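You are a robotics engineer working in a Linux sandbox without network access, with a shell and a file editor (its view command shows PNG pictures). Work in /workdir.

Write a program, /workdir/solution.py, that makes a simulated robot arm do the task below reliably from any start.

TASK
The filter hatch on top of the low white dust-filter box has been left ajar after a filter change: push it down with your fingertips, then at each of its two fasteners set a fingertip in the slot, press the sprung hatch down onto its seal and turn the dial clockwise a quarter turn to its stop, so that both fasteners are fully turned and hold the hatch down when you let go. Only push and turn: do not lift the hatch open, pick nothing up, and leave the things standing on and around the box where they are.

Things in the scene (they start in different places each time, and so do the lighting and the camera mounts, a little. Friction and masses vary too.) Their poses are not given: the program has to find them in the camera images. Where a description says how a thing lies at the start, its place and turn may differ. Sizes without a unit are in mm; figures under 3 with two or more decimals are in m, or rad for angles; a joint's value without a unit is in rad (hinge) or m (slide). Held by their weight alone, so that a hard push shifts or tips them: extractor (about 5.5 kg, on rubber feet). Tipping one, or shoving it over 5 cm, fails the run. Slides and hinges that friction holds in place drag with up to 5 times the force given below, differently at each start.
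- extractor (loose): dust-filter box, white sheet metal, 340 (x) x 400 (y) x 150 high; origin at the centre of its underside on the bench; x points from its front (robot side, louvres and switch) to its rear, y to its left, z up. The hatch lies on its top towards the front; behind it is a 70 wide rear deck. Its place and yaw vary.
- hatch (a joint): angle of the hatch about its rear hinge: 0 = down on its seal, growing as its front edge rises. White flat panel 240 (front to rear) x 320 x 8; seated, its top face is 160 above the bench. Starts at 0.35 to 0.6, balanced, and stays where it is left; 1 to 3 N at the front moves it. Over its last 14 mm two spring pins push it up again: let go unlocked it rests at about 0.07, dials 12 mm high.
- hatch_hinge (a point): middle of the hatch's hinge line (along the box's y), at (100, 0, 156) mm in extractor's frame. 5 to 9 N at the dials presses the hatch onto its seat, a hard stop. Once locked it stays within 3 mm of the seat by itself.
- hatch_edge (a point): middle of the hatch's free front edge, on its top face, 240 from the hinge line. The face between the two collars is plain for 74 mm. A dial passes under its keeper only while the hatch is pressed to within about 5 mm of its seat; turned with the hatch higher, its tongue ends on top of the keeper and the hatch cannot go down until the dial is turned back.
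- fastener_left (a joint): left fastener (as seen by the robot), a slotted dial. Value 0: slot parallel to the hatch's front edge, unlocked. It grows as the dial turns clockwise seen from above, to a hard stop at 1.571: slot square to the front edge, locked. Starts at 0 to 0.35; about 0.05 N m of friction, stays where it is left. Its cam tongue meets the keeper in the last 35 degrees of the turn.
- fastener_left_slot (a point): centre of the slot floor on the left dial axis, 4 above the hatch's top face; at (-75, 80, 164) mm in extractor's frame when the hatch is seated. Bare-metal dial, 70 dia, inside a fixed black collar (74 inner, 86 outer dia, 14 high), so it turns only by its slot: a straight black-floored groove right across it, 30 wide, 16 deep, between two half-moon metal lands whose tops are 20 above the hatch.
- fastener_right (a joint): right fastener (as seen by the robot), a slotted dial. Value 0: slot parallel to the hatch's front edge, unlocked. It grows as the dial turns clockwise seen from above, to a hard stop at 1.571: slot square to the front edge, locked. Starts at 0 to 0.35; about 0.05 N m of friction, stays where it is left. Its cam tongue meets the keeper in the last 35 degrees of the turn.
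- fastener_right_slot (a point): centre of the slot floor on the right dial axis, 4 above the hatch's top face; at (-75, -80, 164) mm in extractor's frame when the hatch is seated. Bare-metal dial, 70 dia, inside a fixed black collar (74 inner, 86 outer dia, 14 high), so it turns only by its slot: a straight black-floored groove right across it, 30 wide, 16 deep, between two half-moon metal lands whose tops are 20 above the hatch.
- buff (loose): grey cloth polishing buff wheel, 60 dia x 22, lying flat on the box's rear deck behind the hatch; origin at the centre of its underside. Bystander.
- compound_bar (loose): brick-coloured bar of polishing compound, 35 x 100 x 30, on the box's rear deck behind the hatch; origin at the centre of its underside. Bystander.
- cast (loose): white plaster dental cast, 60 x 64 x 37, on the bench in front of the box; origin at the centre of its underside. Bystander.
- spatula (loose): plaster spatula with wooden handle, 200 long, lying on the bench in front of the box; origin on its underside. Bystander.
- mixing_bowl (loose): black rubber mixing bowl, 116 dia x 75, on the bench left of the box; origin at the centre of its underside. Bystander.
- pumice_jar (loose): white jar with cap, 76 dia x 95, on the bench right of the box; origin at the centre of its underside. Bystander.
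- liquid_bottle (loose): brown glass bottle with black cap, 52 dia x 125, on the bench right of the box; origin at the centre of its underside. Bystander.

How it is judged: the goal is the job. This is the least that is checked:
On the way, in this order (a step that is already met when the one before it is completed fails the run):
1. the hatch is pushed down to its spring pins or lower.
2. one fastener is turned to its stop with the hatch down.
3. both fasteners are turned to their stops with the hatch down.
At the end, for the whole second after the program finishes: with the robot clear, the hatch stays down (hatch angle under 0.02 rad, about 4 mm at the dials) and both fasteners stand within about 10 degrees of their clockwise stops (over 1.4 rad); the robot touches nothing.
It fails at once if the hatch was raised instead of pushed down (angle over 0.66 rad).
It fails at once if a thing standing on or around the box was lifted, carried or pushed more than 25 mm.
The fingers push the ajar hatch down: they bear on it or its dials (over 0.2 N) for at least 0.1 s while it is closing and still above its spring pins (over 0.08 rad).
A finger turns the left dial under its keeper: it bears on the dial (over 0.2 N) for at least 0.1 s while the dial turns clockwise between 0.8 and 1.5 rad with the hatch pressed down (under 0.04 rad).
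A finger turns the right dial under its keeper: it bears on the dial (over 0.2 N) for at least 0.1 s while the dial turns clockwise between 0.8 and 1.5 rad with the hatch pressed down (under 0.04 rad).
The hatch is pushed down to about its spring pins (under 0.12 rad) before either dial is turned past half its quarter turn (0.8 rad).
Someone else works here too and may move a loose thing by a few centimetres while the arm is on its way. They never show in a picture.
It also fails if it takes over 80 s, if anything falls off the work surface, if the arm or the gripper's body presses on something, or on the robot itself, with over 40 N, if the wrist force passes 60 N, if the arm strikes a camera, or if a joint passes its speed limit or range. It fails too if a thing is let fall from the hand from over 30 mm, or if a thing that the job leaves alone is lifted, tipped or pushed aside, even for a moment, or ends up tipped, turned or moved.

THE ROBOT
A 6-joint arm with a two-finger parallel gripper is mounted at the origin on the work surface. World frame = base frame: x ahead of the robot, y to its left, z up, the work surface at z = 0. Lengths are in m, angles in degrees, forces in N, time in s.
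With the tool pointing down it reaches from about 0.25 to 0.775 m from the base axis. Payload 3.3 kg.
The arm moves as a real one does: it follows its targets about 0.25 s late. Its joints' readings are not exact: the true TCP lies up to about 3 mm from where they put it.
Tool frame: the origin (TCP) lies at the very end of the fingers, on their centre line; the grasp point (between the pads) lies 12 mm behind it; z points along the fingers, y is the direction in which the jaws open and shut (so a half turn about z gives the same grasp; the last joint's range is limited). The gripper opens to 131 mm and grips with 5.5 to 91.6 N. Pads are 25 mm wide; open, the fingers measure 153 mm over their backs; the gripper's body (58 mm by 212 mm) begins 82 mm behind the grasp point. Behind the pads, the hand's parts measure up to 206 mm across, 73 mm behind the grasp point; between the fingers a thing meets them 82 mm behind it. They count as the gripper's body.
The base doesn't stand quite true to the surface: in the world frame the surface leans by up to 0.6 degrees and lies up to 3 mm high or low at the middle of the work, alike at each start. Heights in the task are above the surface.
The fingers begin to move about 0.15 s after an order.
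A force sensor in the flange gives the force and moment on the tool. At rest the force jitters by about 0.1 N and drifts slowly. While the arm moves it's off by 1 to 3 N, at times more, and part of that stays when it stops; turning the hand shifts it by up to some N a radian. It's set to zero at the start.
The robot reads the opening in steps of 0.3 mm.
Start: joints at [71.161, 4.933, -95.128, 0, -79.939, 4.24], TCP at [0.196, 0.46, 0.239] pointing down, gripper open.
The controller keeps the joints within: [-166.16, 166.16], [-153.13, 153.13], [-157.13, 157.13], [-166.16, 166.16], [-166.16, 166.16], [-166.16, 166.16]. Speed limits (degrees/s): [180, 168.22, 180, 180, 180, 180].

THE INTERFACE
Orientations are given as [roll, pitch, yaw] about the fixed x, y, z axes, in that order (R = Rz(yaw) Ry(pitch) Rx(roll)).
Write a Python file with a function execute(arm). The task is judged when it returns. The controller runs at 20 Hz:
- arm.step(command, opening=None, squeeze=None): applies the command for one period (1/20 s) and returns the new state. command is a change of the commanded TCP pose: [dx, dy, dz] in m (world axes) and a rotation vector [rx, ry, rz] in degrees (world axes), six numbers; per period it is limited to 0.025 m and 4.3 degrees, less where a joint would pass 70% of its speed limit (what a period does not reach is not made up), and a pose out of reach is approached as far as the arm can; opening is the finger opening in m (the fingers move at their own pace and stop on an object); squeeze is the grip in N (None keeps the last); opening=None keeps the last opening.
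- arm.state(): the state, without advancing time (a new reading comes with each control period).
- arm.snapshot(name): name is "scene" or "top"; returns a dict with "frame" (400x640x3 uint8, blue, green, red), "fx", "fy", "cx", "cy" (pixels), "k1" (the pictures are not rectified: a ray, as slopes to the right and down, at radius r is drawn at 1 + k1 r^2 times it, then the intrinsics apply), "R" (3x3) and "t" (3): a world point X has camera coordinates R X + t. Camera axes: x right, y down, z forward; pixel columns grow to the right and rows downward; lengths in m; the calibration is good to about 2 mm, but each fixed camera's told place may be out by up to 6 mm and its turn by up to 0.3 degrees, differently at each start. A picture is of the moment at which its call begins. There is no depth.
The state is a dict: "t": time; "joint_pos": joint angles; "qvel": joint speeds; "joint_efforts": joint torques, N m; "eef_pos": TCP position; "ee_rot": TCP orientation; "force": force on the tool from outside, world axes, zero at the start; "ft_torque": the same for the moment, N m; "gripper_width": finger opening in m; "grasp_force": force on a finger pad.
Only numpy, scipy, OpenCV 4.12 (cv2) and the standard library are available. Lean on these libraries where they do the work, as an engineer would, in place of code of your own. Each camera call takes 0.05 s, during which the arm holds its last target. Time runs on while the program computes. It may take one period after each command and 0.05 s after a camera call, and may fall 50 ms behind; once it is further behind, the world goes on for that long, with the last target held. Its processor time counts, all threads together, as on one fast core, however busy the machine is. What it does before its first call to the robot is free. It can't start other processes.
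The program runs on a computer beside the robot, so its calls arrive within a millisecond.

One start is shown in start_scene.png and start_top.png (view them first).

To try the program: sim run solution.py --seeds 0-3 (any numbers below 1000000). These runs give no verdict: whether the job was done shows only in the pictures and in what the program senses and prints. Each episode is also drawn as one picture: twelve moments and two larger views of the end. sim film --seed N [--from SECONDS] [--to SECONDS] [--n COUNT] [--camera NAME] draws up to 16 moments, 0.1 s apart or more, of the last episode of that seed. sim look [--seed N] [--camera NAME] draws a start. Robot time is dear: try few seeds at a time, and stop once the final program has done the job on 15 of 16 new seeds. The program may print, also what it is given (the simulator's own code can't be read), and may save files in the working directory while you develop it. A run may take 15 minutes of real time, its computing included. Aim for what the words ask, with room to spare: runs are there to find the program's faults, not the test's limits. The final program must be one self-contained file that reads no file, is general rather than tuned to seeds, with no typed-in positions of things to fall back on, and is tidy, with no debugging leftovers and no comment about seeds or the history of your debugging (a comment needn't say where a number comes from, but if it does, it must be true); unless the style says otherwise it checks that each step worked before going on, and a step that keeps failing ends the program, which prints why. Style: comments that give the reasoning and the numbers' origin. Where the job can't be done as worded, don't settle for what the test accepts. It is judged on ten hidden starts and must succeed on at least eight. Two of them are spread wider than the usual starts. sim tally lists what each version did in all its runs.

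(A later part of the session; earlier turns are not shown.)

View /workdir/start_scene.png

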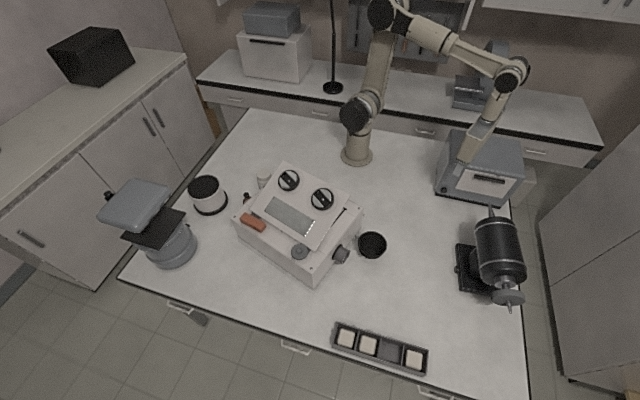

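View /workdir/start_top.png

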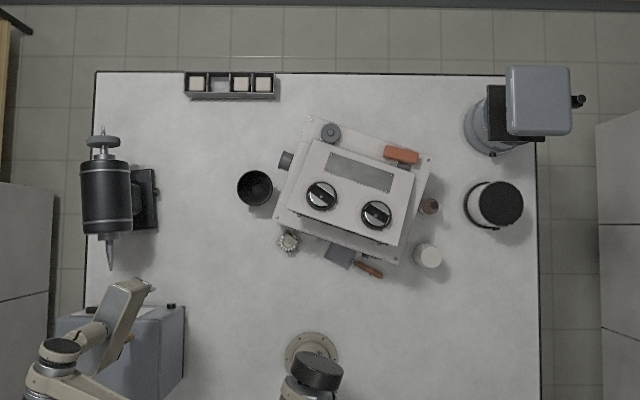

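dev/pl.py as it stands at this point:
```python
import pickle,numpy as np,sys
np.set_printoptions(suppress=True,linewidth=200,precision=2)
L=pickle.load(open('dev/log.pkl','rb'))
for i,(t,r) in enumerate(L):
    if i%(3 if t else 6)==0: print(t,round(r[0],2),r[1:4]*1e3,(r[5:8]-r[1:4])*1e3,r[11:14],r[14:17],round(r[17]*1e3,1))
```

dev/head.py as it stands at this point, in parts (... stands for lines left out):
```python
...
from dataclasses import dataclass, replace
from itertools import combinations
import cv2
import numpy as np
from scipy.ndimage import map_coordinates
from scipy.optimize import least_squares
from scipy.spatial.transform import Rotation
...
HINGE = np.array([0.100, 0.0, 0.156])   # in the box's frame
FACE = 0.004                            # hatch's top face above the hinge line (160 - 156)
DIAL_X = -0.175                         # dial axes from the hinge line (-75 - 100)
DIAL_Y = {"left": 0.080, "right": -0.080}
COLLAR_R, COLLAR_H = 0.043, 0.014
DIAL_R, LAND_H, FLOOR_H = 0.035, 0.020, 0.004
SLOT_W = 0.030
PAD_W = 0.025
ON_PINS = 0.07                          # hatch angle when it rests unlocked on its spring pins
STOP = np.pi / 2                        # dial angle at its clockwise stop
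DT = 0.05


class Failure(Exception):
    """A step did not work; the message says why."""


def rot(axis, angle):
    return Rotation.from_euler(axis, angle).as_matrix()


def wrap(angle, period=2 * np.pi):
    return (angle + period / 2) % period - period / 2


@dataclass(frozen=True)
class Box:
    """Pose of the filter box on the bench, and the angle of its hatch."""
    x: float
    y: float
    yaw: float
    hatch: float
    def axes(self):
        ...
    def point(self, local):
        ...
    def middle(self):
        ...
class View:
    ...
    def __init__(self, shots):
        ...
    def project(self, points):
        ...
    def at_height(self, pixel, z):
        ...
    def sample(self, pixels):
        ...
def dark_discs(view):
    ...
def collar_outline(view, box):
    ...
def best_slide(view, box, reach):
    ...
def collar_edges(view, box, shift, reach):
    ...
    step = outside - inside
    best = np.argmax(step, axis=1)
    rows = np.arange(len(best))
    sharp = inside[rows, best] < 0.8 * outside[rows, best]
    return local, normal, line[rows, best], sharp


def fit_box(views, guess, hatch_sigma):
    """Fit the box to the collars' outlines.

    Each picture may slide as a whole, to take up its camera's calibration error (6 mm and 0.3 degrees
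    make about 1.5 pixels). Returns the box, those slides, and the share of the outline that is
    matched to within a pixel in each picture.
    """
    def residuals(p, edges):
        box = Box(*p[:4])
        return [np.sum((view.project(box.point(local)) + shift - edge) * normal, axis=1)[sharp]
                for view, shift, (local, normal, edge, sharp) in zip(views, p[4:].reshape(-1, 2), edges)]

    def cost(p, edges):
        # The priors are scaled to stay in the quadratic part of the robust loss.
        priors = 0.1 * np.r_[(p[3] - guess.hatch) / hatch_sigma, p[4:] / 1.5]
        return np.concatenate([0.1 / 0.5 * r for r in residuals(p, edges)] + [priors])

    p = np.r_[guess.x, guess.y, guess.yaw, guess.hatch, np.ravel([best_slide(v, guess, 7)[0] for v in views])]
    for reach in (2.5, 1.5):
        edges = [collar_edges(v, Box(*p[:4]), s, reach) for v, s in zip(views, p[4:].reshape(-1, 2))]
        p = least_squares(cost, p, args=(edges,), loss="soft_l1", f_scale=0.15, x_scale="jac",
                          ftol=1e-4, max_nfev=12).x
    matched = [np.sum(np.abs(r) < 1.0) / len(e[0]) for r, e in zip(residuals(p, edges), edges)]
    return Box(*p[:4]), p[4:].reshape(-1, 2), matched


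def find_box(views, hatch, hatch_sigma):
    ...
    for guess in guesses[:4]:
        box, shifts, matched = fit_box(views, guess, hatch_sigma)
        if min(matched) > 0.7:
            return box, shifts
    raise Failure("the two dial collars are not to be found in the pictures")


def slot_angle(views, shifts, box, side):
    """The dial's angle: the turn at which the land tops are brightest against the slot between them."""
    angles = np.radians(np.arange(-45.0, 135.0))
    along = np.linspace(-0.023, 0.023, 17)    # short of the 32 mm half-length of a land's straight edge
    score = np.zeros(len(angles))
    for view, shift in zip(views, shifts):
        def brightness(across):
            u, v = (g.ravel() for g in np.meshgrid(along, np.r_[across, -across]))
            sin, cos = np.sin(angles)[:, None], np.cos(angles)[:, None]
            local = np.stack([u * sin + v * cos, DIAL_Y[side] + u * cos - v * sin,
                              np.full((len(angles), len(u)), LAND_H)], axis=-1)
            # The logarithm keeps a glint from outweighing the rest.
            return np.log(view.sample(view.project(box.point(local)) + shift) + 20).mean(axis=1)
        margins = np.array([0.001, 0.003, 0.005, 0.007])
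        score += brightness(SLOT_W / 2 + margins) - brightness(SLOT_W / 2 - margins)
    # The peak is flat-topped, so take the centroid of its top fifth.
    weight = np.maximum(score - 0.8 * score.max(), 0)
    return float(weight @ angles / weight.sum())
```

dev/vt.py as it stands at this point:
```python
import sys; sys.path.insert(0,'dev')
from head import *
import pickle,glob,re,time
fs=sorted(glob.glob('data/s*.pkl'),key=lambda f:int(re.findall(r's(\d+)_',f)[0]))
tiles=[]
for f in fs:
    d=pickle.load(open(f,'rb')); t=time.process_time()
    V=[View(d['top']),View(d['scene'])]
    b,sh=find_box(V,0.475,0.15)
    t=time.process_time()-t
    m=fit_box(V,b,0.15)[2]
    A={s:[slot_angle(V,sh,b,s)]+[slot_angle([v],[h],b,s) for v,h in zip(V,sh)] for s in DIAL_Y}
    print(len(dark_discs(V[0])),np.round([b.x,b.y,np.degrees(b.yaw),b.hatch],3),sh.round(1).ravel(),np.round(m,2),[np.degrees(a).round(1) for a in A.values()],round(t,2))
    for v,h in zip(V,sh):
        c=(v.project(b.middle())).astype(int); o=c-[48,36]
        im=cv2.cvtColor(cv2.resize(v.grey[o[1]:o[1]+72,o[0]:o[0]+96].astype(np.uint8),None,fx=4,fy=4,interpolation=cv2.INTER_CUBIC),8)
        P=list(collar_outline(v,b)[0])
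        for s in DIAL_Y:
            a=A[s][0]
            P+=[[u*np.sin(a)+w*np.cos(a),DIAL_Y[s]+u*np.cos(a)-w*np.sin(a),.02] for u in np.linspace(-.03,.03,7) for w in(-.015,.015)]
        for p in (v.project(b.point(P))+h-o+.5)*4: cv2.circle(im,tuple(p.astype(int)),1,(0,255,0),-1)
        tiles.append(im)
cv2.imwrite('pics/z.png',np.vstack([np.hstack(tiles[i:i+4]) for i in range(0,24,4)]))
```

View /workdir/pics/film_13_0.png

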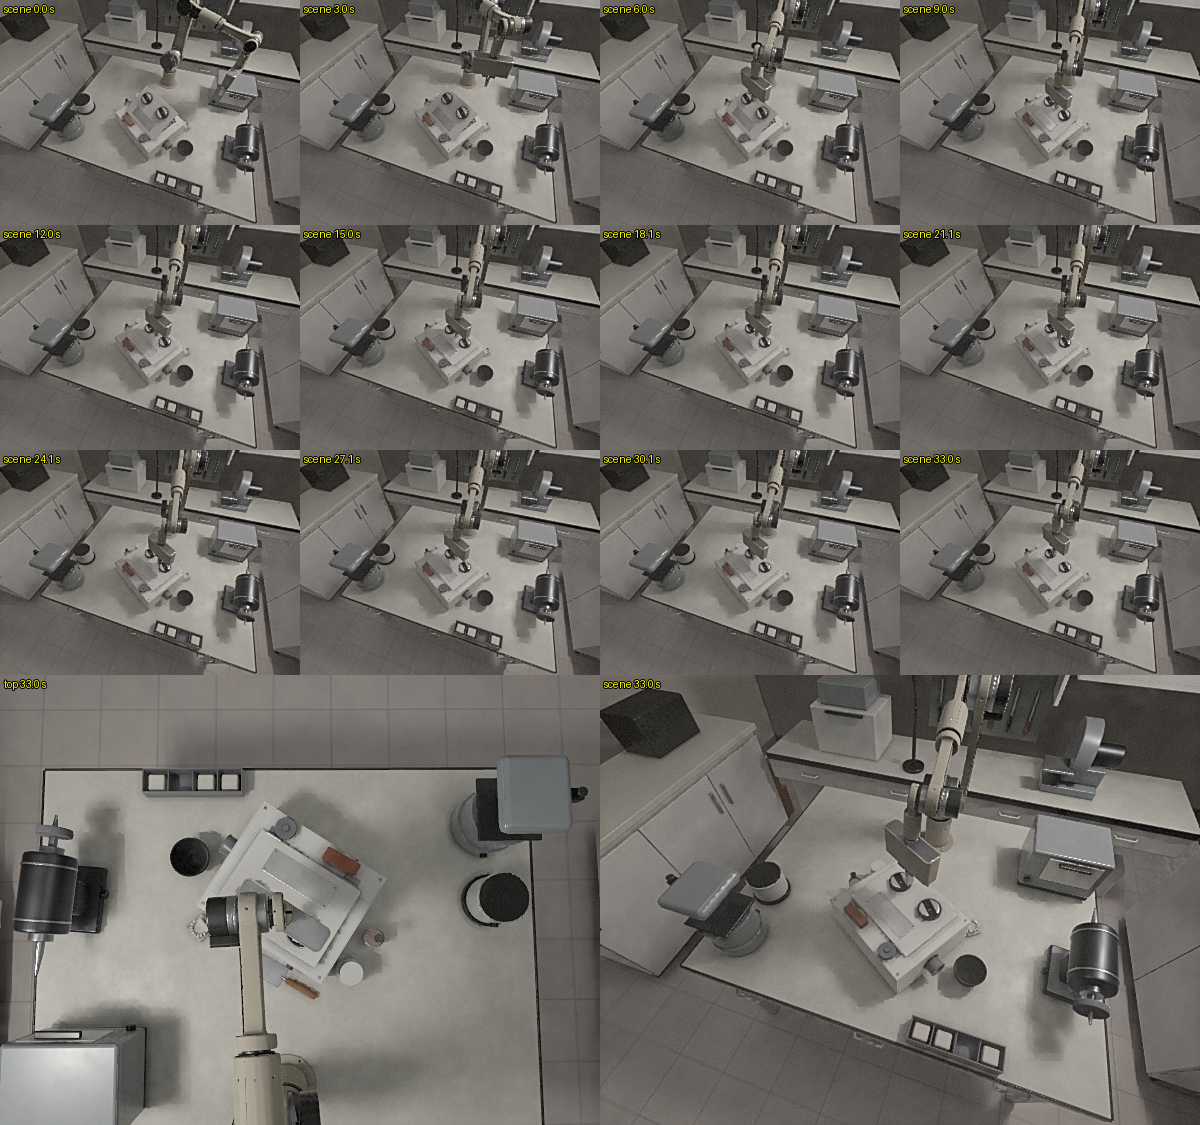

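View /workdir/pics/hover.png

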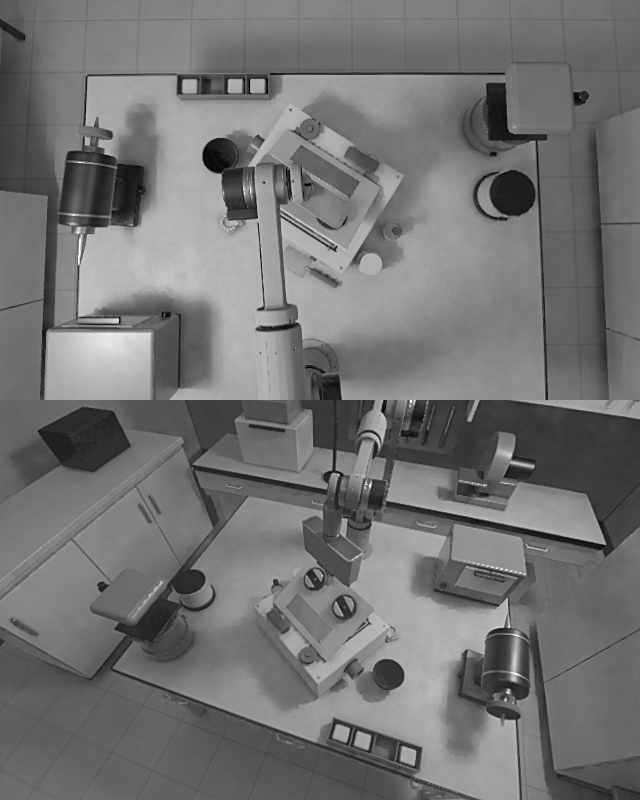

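```bash
cd /workdir; python3 - <<'E'
s=open('dev/head.py').read()
a=s.index('def fit_box'); b=s.index('def slot_angle')
s=s[:a]+'''def fit_box(views, guess, hatch_sigma, known_slides=None):
    """Fit the box to the collars' outlines.

    Each picture may slide as a whole, to take up its camera's calibration error (6 mm and 0.3 degrees
    come to some 1.5 pixels); slides known from an earlier fit are held. Returns the box, the slides,
    and the share of the outline that is matched to within a pixel in the worst picture.
    """
    slide_mean, slide_sigma = (0.0, 1.5) if known_slides is None else (np.ravel(known_slides), 0.01)

    def misses(p, edges):
        box = Box(*p[:4])
        return [np.sum((view.project(box.point(local)) + slide - edge) * normal, axis=1)[sharp]
                for view, slide, (local, normal, edge, sharp) in zip(views, p[4:].reshape(-1, 2), edges)]

    def cost(p, edges):
        # Edges are good to half a pixel; arcsinh tames those that caught a shadow or a finger.
        return np.r_[np.arcsinh(np.concatenate(misses(p, edges)) / 0.5),
                     (p[3] - guess.hatch) / hatch_sigma, (p[4:] - slide_mean) / slide_sigma]

    p = np.r_[guess.x, guess.y, guess.yaw, guess.hatch, np.ravel([best_slide(v, guess, 7)[0] for v in views])]
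    for reach in (2.5, 1.5):
        edges = [collar_edges(v, Box(*p[:4]), s, reach) for v, s in zip(views, p[4:].reshape(-1, 2))]
        p = least_squares(cost, p, args=(edges,), x_scale="jac", ftol=1e-4, max_nfev=20).x
    matched = min(np.sum(np.abs(m) < 1.0) / len(e[0]) for m, e in zip(misses(p, edges), edges))
    return Box(*p[:4]), p[4:].reshape(-1, 2), matched


def find_box(views, hatch, hatch_sigma, known_slides=None):
    """Search the pictures (top one first) for the box, expecting its hatch near the angle `hatch`."""
    top = views[0]
    guesses = []
    for pair in combinations(dark_discs(top), 2):
        for angle in hatch + np.linspace(-1, 1, 5) * hatch_sigma if hatch_sigma > 0.1 else [hatch]:
            centred = Box(0.0, 0.0, 0.0, angle).point([0, 0, COLLAR_H / 2])
            a, b = (top.at_height(pixel, centred[2]) for pixel in pair)
            if abs(np.linalg.norm(a - b) - (DIAL_Y["left"] - DIAL_Y["right"])) > 0.02:
                continue
            middle = (a + b) / 2
            yaw = bearing(a - b) + np.pi / 2
            if np.cos(yaw - bearing(middle)) < 0:    # the box's front faces the robot
                yaw += np.pi
            origin = middle - rot("z", yaw) @ centred
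            guesses.append(Box(origin[0], origin[1], wrap(yaw), angle))
    guesses.sort(key=lambda guess: -sum(best_slide(view, guess, 5)[1] for view in views))
    for guess in guesses[:4]:
        box, slides, matched = fit_box(views, guess, hatch_sigma, known_slides)
        if matched > 0.7:
            return box, slides
    raise Failure("the two dial collars are not to be found in the pictures")


'''+s[b:]
s=s.replace('shifts','slides').replace('shift','slide')
s=s.replace('''@dataclass''','''def bearing(vector):
    return np.arctan2(vector[1], vector[0])


@dataclass''')
s=s.replace('''def rot(axis, angle):
    return Rotation.from_euler(axis, angle).as_matrix()''','''def rot(axis, angle):
    return Rotation.from_euler(axis, angle).as_matrix()''')
s=s.replace('''ON_PINS = 0.07                          # hatch angle when it rests unlocked on its spring pins
''','''AJAR = 0.475                            # middle of the hatch's starting range, 0.35 to 0.6
ON_PINS = 0.07                          # hatch angle when it rests unlocked on its spring pins
''')
s=s.replace('''DT = 0.05
''','''DT = 0.05                               # control period
UP = np.array([0.0, 0.0, 1.0])

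TIP_T = 0.015           # both shut fingertips together, as measured between the collars
SPREAD = 0.036          # opening in a slot: the tips' corners then turn on a 28 mm radius, the collar's is 37
TRAVEL_Z = 0.36         # the ajar hatch and its dials reach up to 0.30
HOVER = 0.07            # above the hatch's middle; its front edge is up to 37 mm higher than that
PRESS = 13.0            # on top of the hinge's drag; the spring pins take 9 N at most
STOP_TORQUE = 0.9       # N m; the dial drags with up to 0.25, and the tips' grip on its floor adds to that
LOCKED = STOP - np.radians(5)    # half the task's margin; the pictures give a slot to 1 or 2 degrees
TRIES = 3
''')
s+='''

# ---------------------------------------------------------------- motion

class Hand:
    """The gripper, pointing straight down. Keeps the commanded position and (unwrapped) yaw."""

    def __init__(self, arm):
        self.arm = arm
        self.state = arm.state()
        self.target = np.array(self.state["eef_pos"], float)
        self.target_yaw = np.radians(self.state["ee_rot"][2])
        self.opening = 0.0

    @property
    def position(self):
        return np.array(self.state["eef_pos"])

    @property
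    def yaw(self):
        return self.target_yaw + wrap(np.radians(self.state["ee_rot"][2]) - self.target_yaw)

    @property
    def wrench(self):
        return np.r_[self.state["force"], self.state["ft_torque"]]

    def step(self, position=None, yaw=None):
        shift = np.zeros(3) if position is None else position - self.target
        turn = 0.0 if yaw is None else yaw - self.target_yaw
        self.state = self.arm.step([*shift, 0.0, 0.0, np.degrees(turn)], opening=self.opening, squeeze=30.0)
        self.target = self.target + shift
        self.target_yaw += turn

    def rest(self, seconds=0.5):
        """Let the arm catch up (it is 0.25 s late). Returns the wrench at rest, to serve as the next
        zero: the sensor's own zero shifts by several N with every move."""
        readings = []
        for _ in range(round(seconds / DT)):
            self.step()
            readings.append(self.wrench)
        return np.mean(readings[-4:], axis=0)

    def move(self, position, yaw=None, speed=0.25, limit=20.0):
        """Straight move with a soft start and end, given up if the force changes by more than `limit`."""
        start, start_yaw, zero = self.target, self.target_yaw, self.wrench
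        turn = 0.0 if yaw is None else yaw - start_yaw
        distance = np.linalg.norm(position - start)
        # The peak is 1.5 times the mean, so 50 degrees/s stays under the 4.3 allowed per period.
        # The square root holds the acceleration to 1.5 m/s^2.
        seconds = max(distance / speed, abs(turn) / np.radians(50), 2 * np.sqrt(distance), DT)
        for u in np.linspace(0, 1, int(np.ceil(seconds / DT)) + 1)[1:]:
            share = u * u * (3 - 2 * u)
            self.step(start + share * (position - start), start_yaw + share * turn)
            if np.linalg.norm((self.wrench - zero)[:3]) > limit:
                raise Failure("the hand ran into something")

    def feel(self, direction, distance, force, zero, speed=0.008):
        """Creep along `direction` until `force` resists. Returns the position there, or None.

        The arm is stiff and late: at 8 mm/s the force rises by some 7 N more after the stop.
        """
        for _ in range(int(distance / (speed * DT))):
            self.step(self.target + direction * speed * DT)
            if -(self.wrench - zero)[:3] @ direction > force:
                return self.position
        return None

    def rise(self, z):
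        """Straight up to the height z. Letting go of a press changes the force, so there is no guard."""
        if self.target[2] < z:
            self.move(np.r_[self.target[:2], z], limit=np.inf)


# ---------------------------------------------------------------- the job

class Job:
    def __init__(self, arm):
        self.arm = arm
        self.hand = Hand(arm)
        self.box = None             # as the cameras see it
        self.slides = None          # the pictures' slides that go with it
        self.slots = {}             # dial angles
        self.error = np.zeros(3)    # where the arm finds the hatch, less where the cameras see it
        self.drag = 0.0             # force that the hinge's friction takes
        self.resting = None         # hatch angle after the push, by touch
        self.centred = False        # whether the error's horizontal part has been measured

    # -- looking

    def view(self, camera, frames=3):
        return View([self.arm.snapshot(camera) for _ in range(frames)])

    def square_yaw(self):
        """Hand yaw with the jaws along the hatch's front edge.

        Of the two, a half turn apart, take the one that centres the last joint's travel: it turns by
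        about 100 degrees at a dial, and stands at about the bearing less the yaw.
        """
        centred = bearing(self.box.middle()) + np.radians(55)
        return centred + wrap(self.box.yaw - centred, np.pi)

    def stand_clear(self):
        """Lift off the hatch and swing 35 degrees to the left, out of both cameras' way."""
        if self.box is None:
            return
        middle = self.box.middle()
        self.hand.rise(middle[2] + HOVER)
        self.hand.move(np.r_[(rot("z", np.radians(35)) @ middle)[:2], TRAVEL_Z], self.square_yaw(), speed=0.3)
        self.hand.rest(0.2)

    def survey(self):
        """With the arm clear, find the box and read the hatch and both dials."""
        self.stand_clear()
        views = [self.view("top"), self.view("scene")]
        if self.resting is None:
            # A push that was broken off may have left the hatch anywhere.
            hatch, sigma = (AJAR, 0.15) if self.box is None else (0.3, 0.3)
            self.box, self.slides = find_box(views, hatch, sigma)
        elif self.slides is None:
            # The hatch's height is known by touch, and that pins down the slides for good.
            self.box, self.slides = find_box(views, self.resting, 0.001)
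        else:
            # With the slides held, the two cameras measure the hatch's height to about a millimetre.
            self.box, _ = find_box(views, self.resting / 2, 0.05, self.slides)
        self.slots = {side: slot_angle(views, self.slides, self.box, side) for side in DIAL_Y}

    def hover(self, local, yaw):
        """Go above a spot on the hatch and make sure that nobody has moved the box meanwhile.

        The arm now hides the dials from the top camera, but the scene camera sees under the hand.
        """
        self.hand.move(self.spot(local) + HOVER * UP, yaw, speed=0.3)
        self.hand.rest(0.3)
        now, _, matched = fit_box([self.view("scene", 2)], self.box, 0.001, self.slides[1:])
        moved = max(np.linalg.norm(now.point([0, y, 0]) - self.box.point([0, y, 0])) for y in DIAL_Y.values())
        if matched < 0.45 or moved > 0.003:
            raise Failure("the box is no longer where it was seen")

    def spot(self, local, hatch=None):
        """The arm's position for a point in the hatch frame, at the hatch's present angle or another."""
        return (self.box if hatch is None else replace(self.box, hatch=hatch)).point(local) + self.error

    # -- pushing the hatch down

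    def close_hatch(self):
        hand, middle = self.hand, np.zeros(3)
        hand.opening = 0.0
        hand.rise(TRAVEL_Z)
        self.hover(middle, self.square_yaw())
        zero = hand.rest(0.2)

        # Follow the arc of the hatch's middle at 45 mm/s, until just short of the pins. The path
        # starts 0.15 rad early: the angle seen may be 0.06 out, and the pads' front edge touches first.
        first = self.box.hatch + 0.15
        hand.move(self.spot(middle, first))
        forces = []
        for angle in np.arange(first, ON_PINS + 0.02, -0.045 * DT / abs(DIAL_X)):
            hand.step(self.spot(middle, angle))
            forces.append((hand.wrench - zero)[2])
            if forces[-1] > 30.0:    # five times 3 N at the front edge is 21 N here
                raise Failure("the hatch does not give way")
        self.drag = float(np.clip(np.median(forces[-8:]), 0.0, 21.0))

        # On to the seat, whose height then serves as the datum.
        seat = self.spot(middle, 0.0)
        direction = (seat - hand.target) / np.linalg.norm(seat - hand.target)
        seated = hand.feel(direction, hand.target[2] - seat[2] + 0.014, self.drag + PRESS, zero, speed=0.010)
        # Bench and arm are each up to 3 mm out in height; a collar would be 14 mm.
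        if seated is None or abs(seated[2] - seat[2]) > 0.009:
            raise Failure("the hatch's seat was not felt at its height")

        # Let go, and feel how far the pins have lifted the hatch again.
        hand.rise(seated[2] + 0.019)
        touched = hand.feel(-UP, 0.024, 3.0, hand.rest(0.7))
        if touched is None or touched[2] - seated[2] > 0.017:
            raise Failure("the hatch does not rest on its pins")
        self.error[2] = seated[2] - seat[2]
        self.resting = max(touched[2] - seated[2], 0.0) / abs(DIAL_X)
        self.box, self.slides = replace(self.box, hatch=self.resting), None

    # -- measuring the cameras' error

    def touch_collar(self, expected, direction, lead):
        """Feel for a collar from `lead` short of the expected position; returns how much further it lay."""
        hand = self.hand
        hand.move(expected - lead * direction, speed=0.1, limit=10.0)
        touched = hand.feel(direction, 2 * lead + 0.004, 3.0, hand.rest(0.5))
        if touched is None:
            raise Failure("a collar was not felt where it was seen")
        hand.move(touched - 0.010 * direction, limit=np.inf)
        return (touched - expected) @ direction

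    def centre_by_touch(self):
        """Touch both collars' inner sides and then one's front, with the tips at half their height."""
        hand, height = self.hand, COLLAR_H / 2
        rear, left = rot("z", self.box.yaw)[:, :2].T
        hand.opening = 0.0
        self.hover(np.zeros(3), self.square_yaw())
        hand.move(self.spot([0, 0, height]), speed=0.1, limit=10.0)

        inner = DIAL_Y["left"] - COLLAR_R - TIP_T / 2
        self.error -= right_miss(self, inner, height, left)
        slack = self.touch_collar(self.spot([0, inner, height]), left, 0.005)
        if abs(slack) > 0.004:
            raise Failure(f"the gap between the collars feels {1000 * slack:+.0f} mm off its width")
        self.error += left * slack / 2    # the mean of both sides is free of the tips' thickness and flex

        front = -COLLAR_R - PAD_W / 2
        hand.move(self.spot([front - 0.014, inner - 0.010, height]), speed=0.12, limit=10.0)
        self.error += rear * self.touch_collar(self.spot([front, DIAL_Y["left"], height]), rear, 0.014)
        hand.rise(self.box.middle()[2] + HOVER / 2)    # above the dials' lands
        self.centred = True

    # -- turning a dial

    def lock(self, side):
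        hand, square = self.hand, self.square_yaw()
        floor = np.array([0.0, DIAL_Y[side], FLOOR_H])
        hand.opening = SPREAD
        self.hover(floor, square - self.slots[side])
        if abs(hand.state["gripper_width"] - SPREAD) > 0.003:
            raise Failure("the fingers did not spread")

        # Come in along the dial's axis, which leans by 4 degrees while the hatch is on its pins.
        seat, axis = self.spot(floor, 0.0), self.box.axes()[:, 2]
        lift = self.spot(floor)[2] - seat[2]
        hand.move(seat + axis * (lift + LAND_H - FLOOR_H + 0.005), speed=0.1, limit=10.0)
        zero = hand.rest(0.5)
        hand.move(seat + axis * 0.005, speed=0.025, limit=self.drag + PRESS + 5.0)
        pressed = hand.feel(-axis, 0.012, self.drag + PRESS, zero, speed=0.006)
        hand.rest(0.2)
        # The tongue passes under its keeper up to 5 mm above the seat; a land would be 16 mm high.
        if pressed is None or abs(hand.position[2] - seat[2]) > 0.003:
            raise Failure(f"the fingertips did not press the {side} slot's floor down to the seat")

        # Turn briskly to near the stop, then creep on until the wrist feels it. The tips have about
        # 6 degrees of play in the slot, so the hand goes that much further than the dial.
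        while (hand.wrench - zero)[5] < STOP_TORQUE:
            turned = square - hand.target_yaw
            if turned > STOP + np.radians(20):
                raise Failure(f"no stop was felt at the {side} dial")
            hand.step(yaw=hand.target_yaw - DT * np.radians(40 if turned < STOP - np.radians(3) else 8))
        reached = square - hand.yaw

        # Ease off the slot's walls, or their friction would pull at the hatch as the tips leave.
        eased = hand.yaw + np.radians(2)
        hand.move(hand.target, eased, limit=np.inf)
        hand.rest(0.3)
        hand.move(hand.target + 0.03 * UP, speed=0.04, limit=np.inf)
        if reached < LOCKED:
            raise Failure(f"the {side} dial jammed at {np.degrees(reached):.0f} degrees")

    def secure(self, side):
        """Lock one dial and see that it worked."""
        if self.slots[side] < LOCKED:
            if not self.centred:
                self.centre_by_touch()
            self.lock(side)
            self.survey()
        if self.slots[side] < LOCKED:
            raise Failure(f"the {side} dial is seen at only {np.degrees(self.slots[side]):.0f} degrees")

    # -- the whole

    def attempt(self, action, *args):
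        """Do a step; after a failure back off, look again and repeat it."""
        for tries_left in reversed(range(TRIES)):
            try:
                return action(*args)
            except Failure as why:
                if not tries_left:
                    raise
                print(f"{self.hand.state['t']:.1f} s: {why}; trying again")
                self.centred = False
                self.attempt(self.survey) if action != self.survey else None

    def run(self):
        self.attempt(self.survey)
        self.attempt(self.close_hatch)
        self.attempt(self.survey)
        for side in DIAL_Y:
            self.attempt(self.secure, side)
        report = (f"hatch at {self.box.hatch:.3f} rad, dials at "
                  + " and ".join(f"{np.degrees(a):.0f}" for a in self.slots.values()) + " degrees")
        if self.box.hatch > 0.025 or min(self.slots.values()) < LOCKED:
            raise Failure(f"the hatch is not held down: {report}")
        print(f"Locked: {report}")


def execute(arm):
    job = Job(arm)
    try:
        job.run()
    except Failure as why:
        print(f"Stopped: {why}")
        job.hand.rise(TRAVEL_Z)
        job.hand.rest()
'''
s=s.replace("        self.error -= right_miss(self, inner, height, left)\n","        self.error -= left * self.touch_collar(self.spot([0, -inner, height]), -left, 0.014)\n")
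open('solution.py','w').write(s)
E
cat > dev/tail.py <<'E'

# ---- development wrapper
import pickle as _pk, time as _tm
_exec=execute
def _wrap(cls,name,fmt):
    f=getattr(cls,name)
    def g(self,*a,**k):
        _T.append(name)
        try: r=f(self,*a,**k)
        finally: _T.pop()
        print('%5.1f'%self.hand.state['t'],name,fmt(self,a,r)); return r
    setattr(cls,name,g)
_T=['']
np.set_printoptions(suppress=True,precision=1,linewidth=200)
_wrap(Job,'survey',lambda j,a,r:'mid %s yaw %.1f hatch %.3f slots %s slides %s'%(j.box.middle()*1e3,np.degrees(j.box.yaw),j.box.hatch,np.degrees(list(j.slots.values())),j.slides.ravel()))
_wrap(Job,'close_hatch',lambda j,a,r:'drag %.1f rest %.3f dz %.1f'%(j.drag,j.resting,j.error[2]*1e3))
_wrap(Job,'touch_collar',lambda j,a,r:'%.1f'%(r*1e3))
_fb=fit_box
def fit_box(v,g,*a):
    r=_fb(v,g,*a)
    print('      fit',len(v),'match %.2f'%r[2],('moved %s'%((r[0].middle()-g.middle())*1e3)) if len(v)==1 else '')
    return r
def execute(arm):
    L=[];S=[]
    class A:
        def state(s): return arm.state()
        def snapshot(s,n):
            r=arm.snapshot(n); S.append((n,arm.state()['t'],r)); return r
        def step(s,*a,**k): return arm.step(*a,**k)
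    st=Hand.step
    def step(h,*a,**k):
        st(h,*a,**k); s=h.state
        L.append((_T[-1],np.r_[s['t'],h.target,np.degrees(h.target_yaw),s['eef_pos'],0,0,np.degrees(h.yaw),h.wrench,s['gripper_width'],s['joint_pos']]))
    Hand.step=step
    lk=Job.lock
    def lock(j,side):
        n=len(L); _T.append('lock')
        try: lk(j,side)
        finally:
            _T.pop(); R=np.array([r for _,r in L[n:]]); low=np.where(R[:,7]<j.spot([0,0,0],0)[2]+.034)[0]
            if len(low):
                z=R[max(low[0]-3,0)]; D=R[low]-z; ang=np.degrees(j.square_yaw())-R[low,10]
                mid=(ang>35)&(ang<84)
                print('%5.1f lock %s: dz %.1f Fz %.0f Fxy %.0f Tz mid %.2f max %.2f end angle %.1f minFz %.0f J6 %.0f'%(R[-1,0],side,(R[:,7].min()-j.spot([0,0,.004],0)[2])*1e3,D[:,13].max(),np.hypot(D[:,11],D[:,12]).max(),D[mid,16].max() if mid.any() else 0,D[:,16].max(),ang.max(),D[:,13].min(),abs(R[:,-1]).max()))
    Job.lock=lock
    try: _exec(A())
    finally:
        tag='%d'%(_tm.time_ns()%10**7); print('log',tag)
        _pk.dump((L,S),open('/workdir/logs/%s.pkl'%tag,'wb'))
E
mkdir -p logs; cat > dev/go.sh <<'E'
cd /workdir; cat solution.py dev/tail.py > dev/traced.py; sim run dev/traced.py --seeds $1
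E
sed -i "s/from head import/sys.path.insert(0,'.')\nfrom solution import/" dev/vt.py; python3 dev/vt.py && sh dev/go.sh 0
```

```text
8 [ 0.55   0.157 10.292  0.386] [-1.4  0.5 -1.4  0.1] 0.99 [array([ 8.6, 10. ,  8. ]), array([16.5, 17.2, 15.9])] 0.62
3 [ 5.5600e-01 -1.9000e-02 -3.2818e+01  5.7100e-01] [-1.2 -1.3  1.  -1.4] 0.99 [array([18.3, 18.6, 17.8]), array([11. , 10.9, 11.1])] 0.28
7 [  0.59   -0.114 -39.142   0.507] [-0.7 -1.7  1.9  0.8] 0.99 [array([14. , 14.3, 13.7]), array([3.5, 4. , 2.6])] 0.42
5 [ 0.589 -0.01  -5.911  0.569] [0.2 0.8 0.2 0.5] 0.97 [array([0.6, 0.1, 1.1]), array([18. , 17.6, 18.2])] 0.33
4 [ 6.3300e-01 -2.5000e-02 -3.5659e+01  3.0200e-01] [-0.3  0.3 -0.4 -1.8] 0.97 [array([7.5, 7.9, 7.3]), array([7.9, 7.6, 8. ])] 0.27
7 [  0.556  -0.068 -13.985   0.329] [ 0.2 -0.8  0.7 -0.2] 0.94 [array([8.6, 8.3, 8.9]), array([10.1, 10. , 10.3])] 0.33
4 [ 0.522 -0.088  1.157  0.615] [0.2 1.1 0.2 1.1] 0.97 [array([14. , 12.9, 14.6]), array([14. , 12.8, 14.6])] 0.25
4 [0.598 0.025 2.022 0.583] [-0.3  0.6  0.5  1.9] 1.0 [array([8., 8., 8.]), array([8.7, 8.4, 9. ])] 0.26
7 [ 0.536  0.083 -6.16   0.385] [ 0.7 -0.3  1.  -1.4] 0.93 [array([17.5, 17.1, 18.3]), array([-0.2, -0.5,  0.6])] 0.44
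3 [ 0.612 -0.113  6.101  0.513] [-0.3 -2.   0.9 -0.7] 0.99 [array([17.3, 16.1, 18. ]), array([16.9, 15.7, 17.8])] 0.2
6 [ 0.571 -0.113 -7.066  0.461] [0.4 0.2 0.8 0.3] 1.0 [array([2.4, 1.7, 2.7]), array([13.6, 13. , 13.9])] 0.27
4 [  0.57    0.038 -31.873   0.353] [-0.5  0.5 -0.6 -0.6] 0.99 [array([18.7, 18.6, 18.8]), array([1.3, 1.4, 1.2])] 0.24
seed 0: ran (53.05 s, 0.15 s of it while the program computed)
  peaks (forces smoothed over 0.04 s; joint_speed as a share of its limit): {'wrist_N': 40.05, 'joint_speed': 0.33}
  printed:
          fit 2 match 0.97 
      0.0 survey mid [518.2   5.  253.9] yaw -32.8 hatch 0.571 slots [18.3 11. ] slides [-1.2 -1.3  1.  -1.4]
          fit 1 match 0.99 moved [ 0.  -0.1 -0. ]
     11.0 close_hatch drag 1.7 rest 0.067 dz -0.4
          fit 2 match 1.00 
     15.4 survey mid [493.2  22.5 171.6] yaw -32.7 hatch 0.067 slots [18.6 12.2] slides [-0.3 -1.8  0.4 -1.7]
          fit 1 match 0.96 moved [-0.1 -0.5 -0. ]
     20.8 touch_collar -0.7
     22.9 touch_collar -0.2
     27.0 touch_collar 0.9
          fit 1 match 0.89 moved [-0.4 -0.2 -0. ]
     36.5 lock left: dz -1.4 Fz 33 Fxy 17 Tz mid 0.24 max 1.44 end angle 97.9 minFz -9 J6 129
          fit 2 match 1.00 
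     39.1 survey mid [492.3  22.6 161.8] yaw -32.7 hatch 0.010 slots [89.8 12.3] slides [-0.3 -1.8  0.4 -1.7]
          fit 1 match 0.90 moved [-0.2 -0.7 -0. ]
     48.8 lock right: dz -0.4 Fz 25 Fxy 15 Tz mid 0.16 max 1.37 end angle 97.9 minFz -8 J6 136
          fit 2 match 1.00 
     51.4 survey mid [492.4  22.5 161.5] yaw -32.8 hatch 0.008 slots [89.9 90.1] slides [-0.3 -1.8  0.4 -1.7]
    Locked: hatch at 0.008 rad, dials at 90 and 90 degrees
    log 9943077
seed 0 drawn, picture: /workdir/pics/film_14_0.png
1 run
```

```bash
cd /workdir; cat > dev/pl.py <<'E'
import pickle,numpy as np,sys
np.set_printoptions(suppress=True,linewidth=200,precision=2)
L=pickle.load(open('logs/%s.pkl'%sys.argv[1],'rb'))[0]
for i,(t,r) in enumerate(L):
    if float(sys.argv[2])<=r[0]<=float(sys.argv[3]) and i%2==0: print(t,round(r[0],2),r[5:8]*1e3,(r[5:8]-r[1:4])*1e3,r[[4,10]],r[11:14],r[14:17],round(r[17]*1e3,1))
E
python3 dev/pl.py 9943077 29.5 37
```

View /workdir/pics/film_14_0.png

```text
lock 29.52 [538.96  89.2  196.99] [0.3  0.17 2.12] [128.61 128.6 ] [-5.43 -1.45  0.2 ] [-0.07  0.18 -0.  ] 35.9
lock 29.62 [538.97  89.21 196.45] [0.42 0.1  3.64] [128.61 128.6 ] [-5.6  -1.46 -0.27] [-0.07  0.17 -0.01] 35.9
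lock 29.72 [538.91  89.2  195.34] [ 0.52 -0.01  5.3 ] [128.61 128.61] [-5.03 -1.64 -0.26] [-0.04  0.17  0.01] 35.9
lock 29.82 [538.79  89.17 193.51] [ 0.58 -0.16  6.72] [128.61 128.6 ] [-5.44 -0.54  0.28] [-0.03  0.17 -0.01] 35.9
lock 29.92 [538.63  89.12 191.01] [ 0.62 -0.33  7.75] [128.61 128.61] [-5.32 -0.92  0.17] [-0.07  0.18  0.01] 35.9
lock 30.02 [538.45  89.09 188.04] [ 0.64 -0.49  8.35] [128.61 128.61] [-5.03 -1.48  0.08] [-0.06  0.17  0.  ] 35.9
lock 30.12 [538.27  89.04 184.76] [ 0.65 -0.66  8.49] [128.61 128.61] [-5.25 -1.63  0.62] [-0.05  0.17 -0.01] 35.9
lock 30.22 [538.09  89.   181.37] [ 0.64 -0.81  8.13] [128.61 128.58] [-5.21 -1.7   0.37] [-0.05  0.17 -0.02] 35.9
lock 30.32 [537.92  88.96 178.08] [ 0.61 -0.94  7.28] [128.61 128.55] [-5.02 -1.68  0.32] [-0.07  0.16 -0.01] 35.9
lock 30.42 [537.77  88.92 175.13] [ 0.55 -1.04  5.95] [128.61 128.53] [-4.74 -1.5   4.44] [-0.02  0.34 -0.02] 35.9
lock 30.52 [537.7   88.94 173.23] [ 0.51 -1.04  4.64] [128.61 128.5 ] [-6.75 -0.08  6.31] [ 0.3   0.75 -0.06] 35.9
lock 30.62 [537.57  88.95 171.59] [ 0.42 -1.05  3.6 ] [128.61 128.49] [-7.38  1.32  6.83] [ 0.57  0.87 -0.09] 35.9
lock 30.72 [537.47  89.06 170.43] [ 0.35 -0.97  3.04] [128.61 128.5 ] [-7.82  0.93  7.07] [ 0.37  0.86 -0.08] 35.9
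lock 30.82 [537.42  89.1  169.61] [ 0.33 -0.94  2.81] [128.61 128.51] [-7.72  0.62  7.64] [ 0.38  0.93 -0.09] 35.9
lock 30.92 [537.38  89.13 168.92] [ 0.32 -0.94  2.73] [128.61 128.5 ] [-7.95  0.44  7.95] [ 0.37  0.95 -0.07] 35.9
lock 31.02 [537.33  89.15 168.28] [ 0.31 -0.94  2.69] [128.61 128.5 ] [-7.9   0.53  7.89] [ 0.37  0.98 -0.07] 35.9
lock 31.12 [537.29  89.18 167.68] [ 0.31 -0.93  2.68] [128.61 128.5 ] [-8.05  0.27  7.79] [ 0.38  1.   -0.09] 35.9
lock 31.22 [537.26  89.2  167.1 ] [ 0.31 -0.93  2.7 ] [128.61 128.5 ] [-7.79  0.44  8.27] [ 0.37  1.   -0.08] 35.9
lock 31.32 [537.23  89.22 166.53] [ 0.31 -0.93  2.73] [128.61 128.5 ] [-7.72  0.58  8.15] [ 0.39  1.01 -0.09] 35.9
lock 31.42 [537.2   89.24 165.95] [ 0.31 -0.93  2.75] [128.61 128.5 ] [-7.85  0.46  8.37] [ 0.38  1.02 -0.1 ] 35.9
lock 31.52 [537.17  89.26 165.38] [ 0.32 -0.94  2.78] [128.61 128.5 ] [-8.36  0.48  8.77] [ 0.39  1.03 -0.11] 35.9
lock 31.62 [537.14  89.28 164.82] [ 0.32 -0.94  2.82] [128.61 128.5 ] [-8.66  0.2   9.14] [ 0.38  1.07 -0.11] 35.9
lock 31.72 [537.12  89.3  164.26] [ 0.34 -0.94  2.86] [128.61 128.5 ] [-8.53  0.63  9.23] [ 0.38  1.06 -0.13] 35.9
lock 31.82 [537.1   89.31 163.7 ] [ 0.35 -0.95  2.9 ] [128.61 128.5 ] [-8.52  0.39 10.17] [ 0.36  1.06 -0.13] 35.9
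lock 31.92 [537.11  89.33 163.4 ] [ 0.39 -0.96  3.19] [128.61 128.49] [-9.45  0.21 13.25] [ 0.3   1.27 -0.14] 35.9
lock 32.02 [537.11  89.35 163.17] [ 0.42 -0.96  3.56] [128.61 128.49] [-10.09  -0.06  15.94] [ 0.24  1.44 -0.14] 35.9
lock 32.12 [537.12  89.36 162.94] [ 0.43 -0.95  3.33] [128.61 128.49] [-10.99  -0.16  18.24] [ 0.19  1.62 -0.14] 35.9
lock 32.22 [537.12  89.37 162.79] [ 0.44 -0.93  3.18] [128.61 128.49] [-11.31  -0.49  19.74] [ 0.14  1.73 -0.14] 35.9
lock 32.32 [537.13  89.36 162.72] [ 0.44 -0.94  3.12] [124.61 128.37] [-11.59  -0.72  20.36] [0.11 1.76 0.08] 35.9
lock 32.42 [537.12  89.36 162.69] [ 0.44 -0.94  3.08] [120.61 127.14] [-11.8   -0.89  20.66] [-0.04  1.79  0.19] 35.9
lock 32.52 [537.07  89.34 162.65] [ 0.39 -0.96  3.04] [116.61 124.69] [-12.38  -1.96  20.75] [-0.21  1.9   0.2 ] 35.9
lock 32.62 [537.01  89.29 162.61] [ 0.33 -1.02  3.  ] [112.61 121.49] [-12.95  -2.31  22.  ] [-0.2   2.07  0.2 ] 35.9
lock 32.72 [536.94  89.27 162.55] [ 0.26 -1.04  2.95] [108.61 117.89] [-13.22  -1.63  22.79] [-0.32  2.26  0.21] 35.9
lock 32.82 [536.87  89.21 162.5 ] [ 0.19 -1.1   2.89] [104.61 114.08] [-14.62  -2.03  23.23] [-0.33  2.51  0.21] 35.9
lock 32.92 [536.79  89.18 162.44] [ 0.1  -1.13  2.83] [100.61 110.17] [-15.35  -2.49  23.75] [-0.47  2.78  0.21] 35.9
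lock 33.02 [536.72  89.15 162.4 ] [ 0.04 -1.15  2.79] [ 96.61 106.21] [-16.56  -1.92  24.66] [-0.42  3.07  0.21] 35.9
lock 33.12 [536.65  89.13 162.36] [-0.04 -1.17  2.76] [ 92.61 102.23] [-17.23  -1.36  26.48] [-0.43  3.42  0.21] 35.9
lock 33.22 [536.57  89.12 162.32] [-0.12 -1.19  2.71] [88.61 98.24] [-18.08  -1.84  27.6 ] [-0.48  3.79  0.21] 35.9
lock 33.32 [536.5   89.1  162.28] [-0.19 -1.2   2.67] [84.61 94.24] [-19.47  -1.81  29.3 ] [-0.46  4.15  0.21] 35.9
lock 33.42 [536.42  89.09 162.25] [-0.27 -1.21  2.64] [80.61 90.25] [-21.77  -1.87  30.37] [-0.4   4.54  0.23] 35.9
lock 33.52 [536.32  89.08 162.22] [-0.37 -1.22  2.62] [76.61 86.25] [-22.23  -0.71  30.65] [-0.25  4.61  0.22] 35.9
lock 33.62 [536.22  89.07 162.23] [-0.47 -1.24  2.62] [72.61 82.25] [-21.41   0.31  30.6 ] [-0.1   4.72  0.2 ] 35.9
lock 33.72 [536.12  89.06 162.22] [-0.57 -1.24  2.62] [68.61 78.25] [-22.01   0.95  31.01] [0.09 4.84 0.21] 35.9
lock 33.82 [536.01  89.12 162.23] [-0.67 -1.19  2.62] [64.61 74.26] [-21.05  -0.71  31.87] [-0.19  4.86  0.22] 35.9
lock 33.92 [535.91  89.15 162.22] [-0.77 -1.15  2.61] [60.61 70.26] [-22.37  -0.7   32.24] [-0.11  4.99  0.2 ] 35.9
lock 34.02 [535.81  89.17 162.22] [-0.87 -1.13  2.61] [58.21 66.27] [-22.82   0.17  32.47] [-0.03  5.06  0.21] 35.9
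lock 34.12 [535.73  89.21 162.22] [-0.95 -1.09  2.61] [57.41 62.76] [-22.42   0.25  31.87] [0.02 5.13 0.2 ] 35.9
lock 34.22 [535.67  89.24 162.22] [-1.01 -1.06  2.61] [56.61 60.29] [-23.02   0.11  31.14] [0.04 5.2  0.2 ] 35.9
lock 34.32 [535.63  89.26 162.21] [-1.05 -1.05  2.6 ] [55.81 58.59] [-22.17   0.28  30.9 ] [0.09 5.2  0.19] 35.9
lock 34.42 [535.59  89.27 162.18] [-1.1  -1.03  2.57] [55.01 57.34] [-21.82   0.02  32.96] [0.13 5.08 0.2 ] 35.9
lock 34.52 [535.59  89.3  162.19] [-1.09 -1.01  2.58] [54.21 56.34] [-21.51   0.65  33.45] [0.17 5.12 0.31] 35.9
lock 34.62 [535.66  89.38 162.2 ] [-1.03 -0.92  2.59] [53.41 55.48] [-18.13   1.85  31.93] [0.44 4.18 0.5 ] 35.9
lock 34.72 [535.78  89.39 162.21] [-0.91 -0.91  2.61] [52.61 54.63] [-11.56   1.92  30.42] [0.32 2.86 0.48] 35.9
lock 34.82 [535.87  89.39 162.23] [-0.81 -0.92  2.62] [51.81 53.81] [-8.76  0.53 29.3 ] [0.12 2.22 0.52] 35.9
lock 34.92 [536.09  89.46 162.24] [-0.59 -0.85  2.63] [51.01 53.01] [-7.62  1.4  28.49] [0.27 2.05 0.57] 35.9
lock 35.02 [536.34  89.54 162.24] [-0.34 -0.76  2.63] [50.21 52.22] [-6.89  2.9  27.8 ] [0.63 1.93 0.7 ] 35.9
lock 35.12 [536.59  89.62 162.24] [-0.09 -0.69  2.63] [49.41 51.43] [-5.59  4.12 27.76] [0.92 1.72 0.7 ] 35.9
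lock 35.22 [536.88  89.74 162.25] [ 0.19 -0.57  2.64] [48.61 50.64] [-5.32  3.96 27.64] [0.9  1.53 0.82] 35.9
lock 35.32 [537.04  89.83 162.25] [ 0.36 -0.48  2.65] [47.81 49.9 ] [-4.7   3.15 27.79] [0.75 1.39 1.1 ] 36.2
lock 35.42 [537.05  89.85 162.26] [ 0.37 -0.46  2.65] [51.9  49.33] [-3.52  2.59 27.34] [0.71 1.16 1.42] 36.2
lock 35.52 [537.04  89.85 162.25] [ 0.36 -0.45  2.64] [51.9  49.73] [-3.6   2.4  27.54] [0.7  1.2  0.83] 36.2
lock 35.62 [537.04  89.86 162.26] [ 0.36 -0.45  2.65] [51.9  50.54] [-4.08  2.8  27.67] [0.74 1.23 0.27] 36.2
lock 35.72 [537.04  89.86 162.26] [ 0.36 -0.44  2.65] [51.9  51.08] [-4.23  3.33 27.72] [ 0.81  1.23 -0.07] 35.9
lock 35.82 [537.04  89.86 162.25] [ 0.36 -0.44  1.19] [51.9  51.39] [-4.79  3.21 27.93] [ 0.83  1.28 -0.21] 35.9
lock 35.92 [537.05  89.86 162.26] [ 0.36 -0.44 -2.62] [51.9  51.56] [-4.76  3.33 28.27] [ 0.84  1.26 -0.21] 35.9
lock 36.02 [537.07  89.87 162.29] [ 0.39 -0.44 -7.88] [51.9  51.65] [-5.91  2.7  26.64] [ 0.77  1.53 -0.22] 35.9
lock 36.12 [537.04  89.87 162.95] [  0.35  -0.43 -13.16] [51.9 51.7] [-1.09  2.91 13.57] [ 0.86  0.54 -0.13] 35.9
lock 36.22 [536.99  89.84 164.72] [  0.31  -0.46 -17.11] [51.9  51.73] [4.13 2.37 2.85] [ 0.69 -0.53 -0.04] 35.9
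lock 36.32 [536.38  89.83 168.21] [ -0.31  -0.48 -18.28] [51.9  51.79] [ 5.5   7.02 -8.72] [ 1.76 -0.93  0.17] 35.9
lock 36.42 [536.26  89.9  173.35] [ -0.42  -0.41 -15.88] [51.9  51.78] [ 3.52  6.63 -7.33] [ 1.54 -0.67  0.16] 35.9
survey 36.52 [536.27  89.85 178.14] [ -0.42  -0.46 -12.93] [51.9  51.78] [ 3.78  3.72 -4.78] [ 0.98 -0.48  0.09] 35.9
survey 36.62 [535.57  89.61 182.29] [ -1.12  -0.69 -18.55] [51.9  51.78] [ 0.22  0.68 -0.81] [ 0.02 -0.02 -0.01] 35.9
survey 36.72 [535.62  89.62 188.78] [ -1.07  -0.69 -26.84] [51.9  51.79] [ 0.71 -0.36 -1.19] [ 0.   -0.05 -0.01] 35.9
survey 36.82 [536.19  89.75 198.99] [ -0.49  -0.55 -31.41] [51.9  51.81] [ 1.74 -0.62 -0.51] [-0.   -0.07 -0.  ] 35.9
survey 36.92 [536.9   89.92 212.03] [  0.22  -0.38 -28.15] [51.9  51.82] [ 1.76  0.17 -0.71] [-0.02 -0.05 -0.01] 35.9
```

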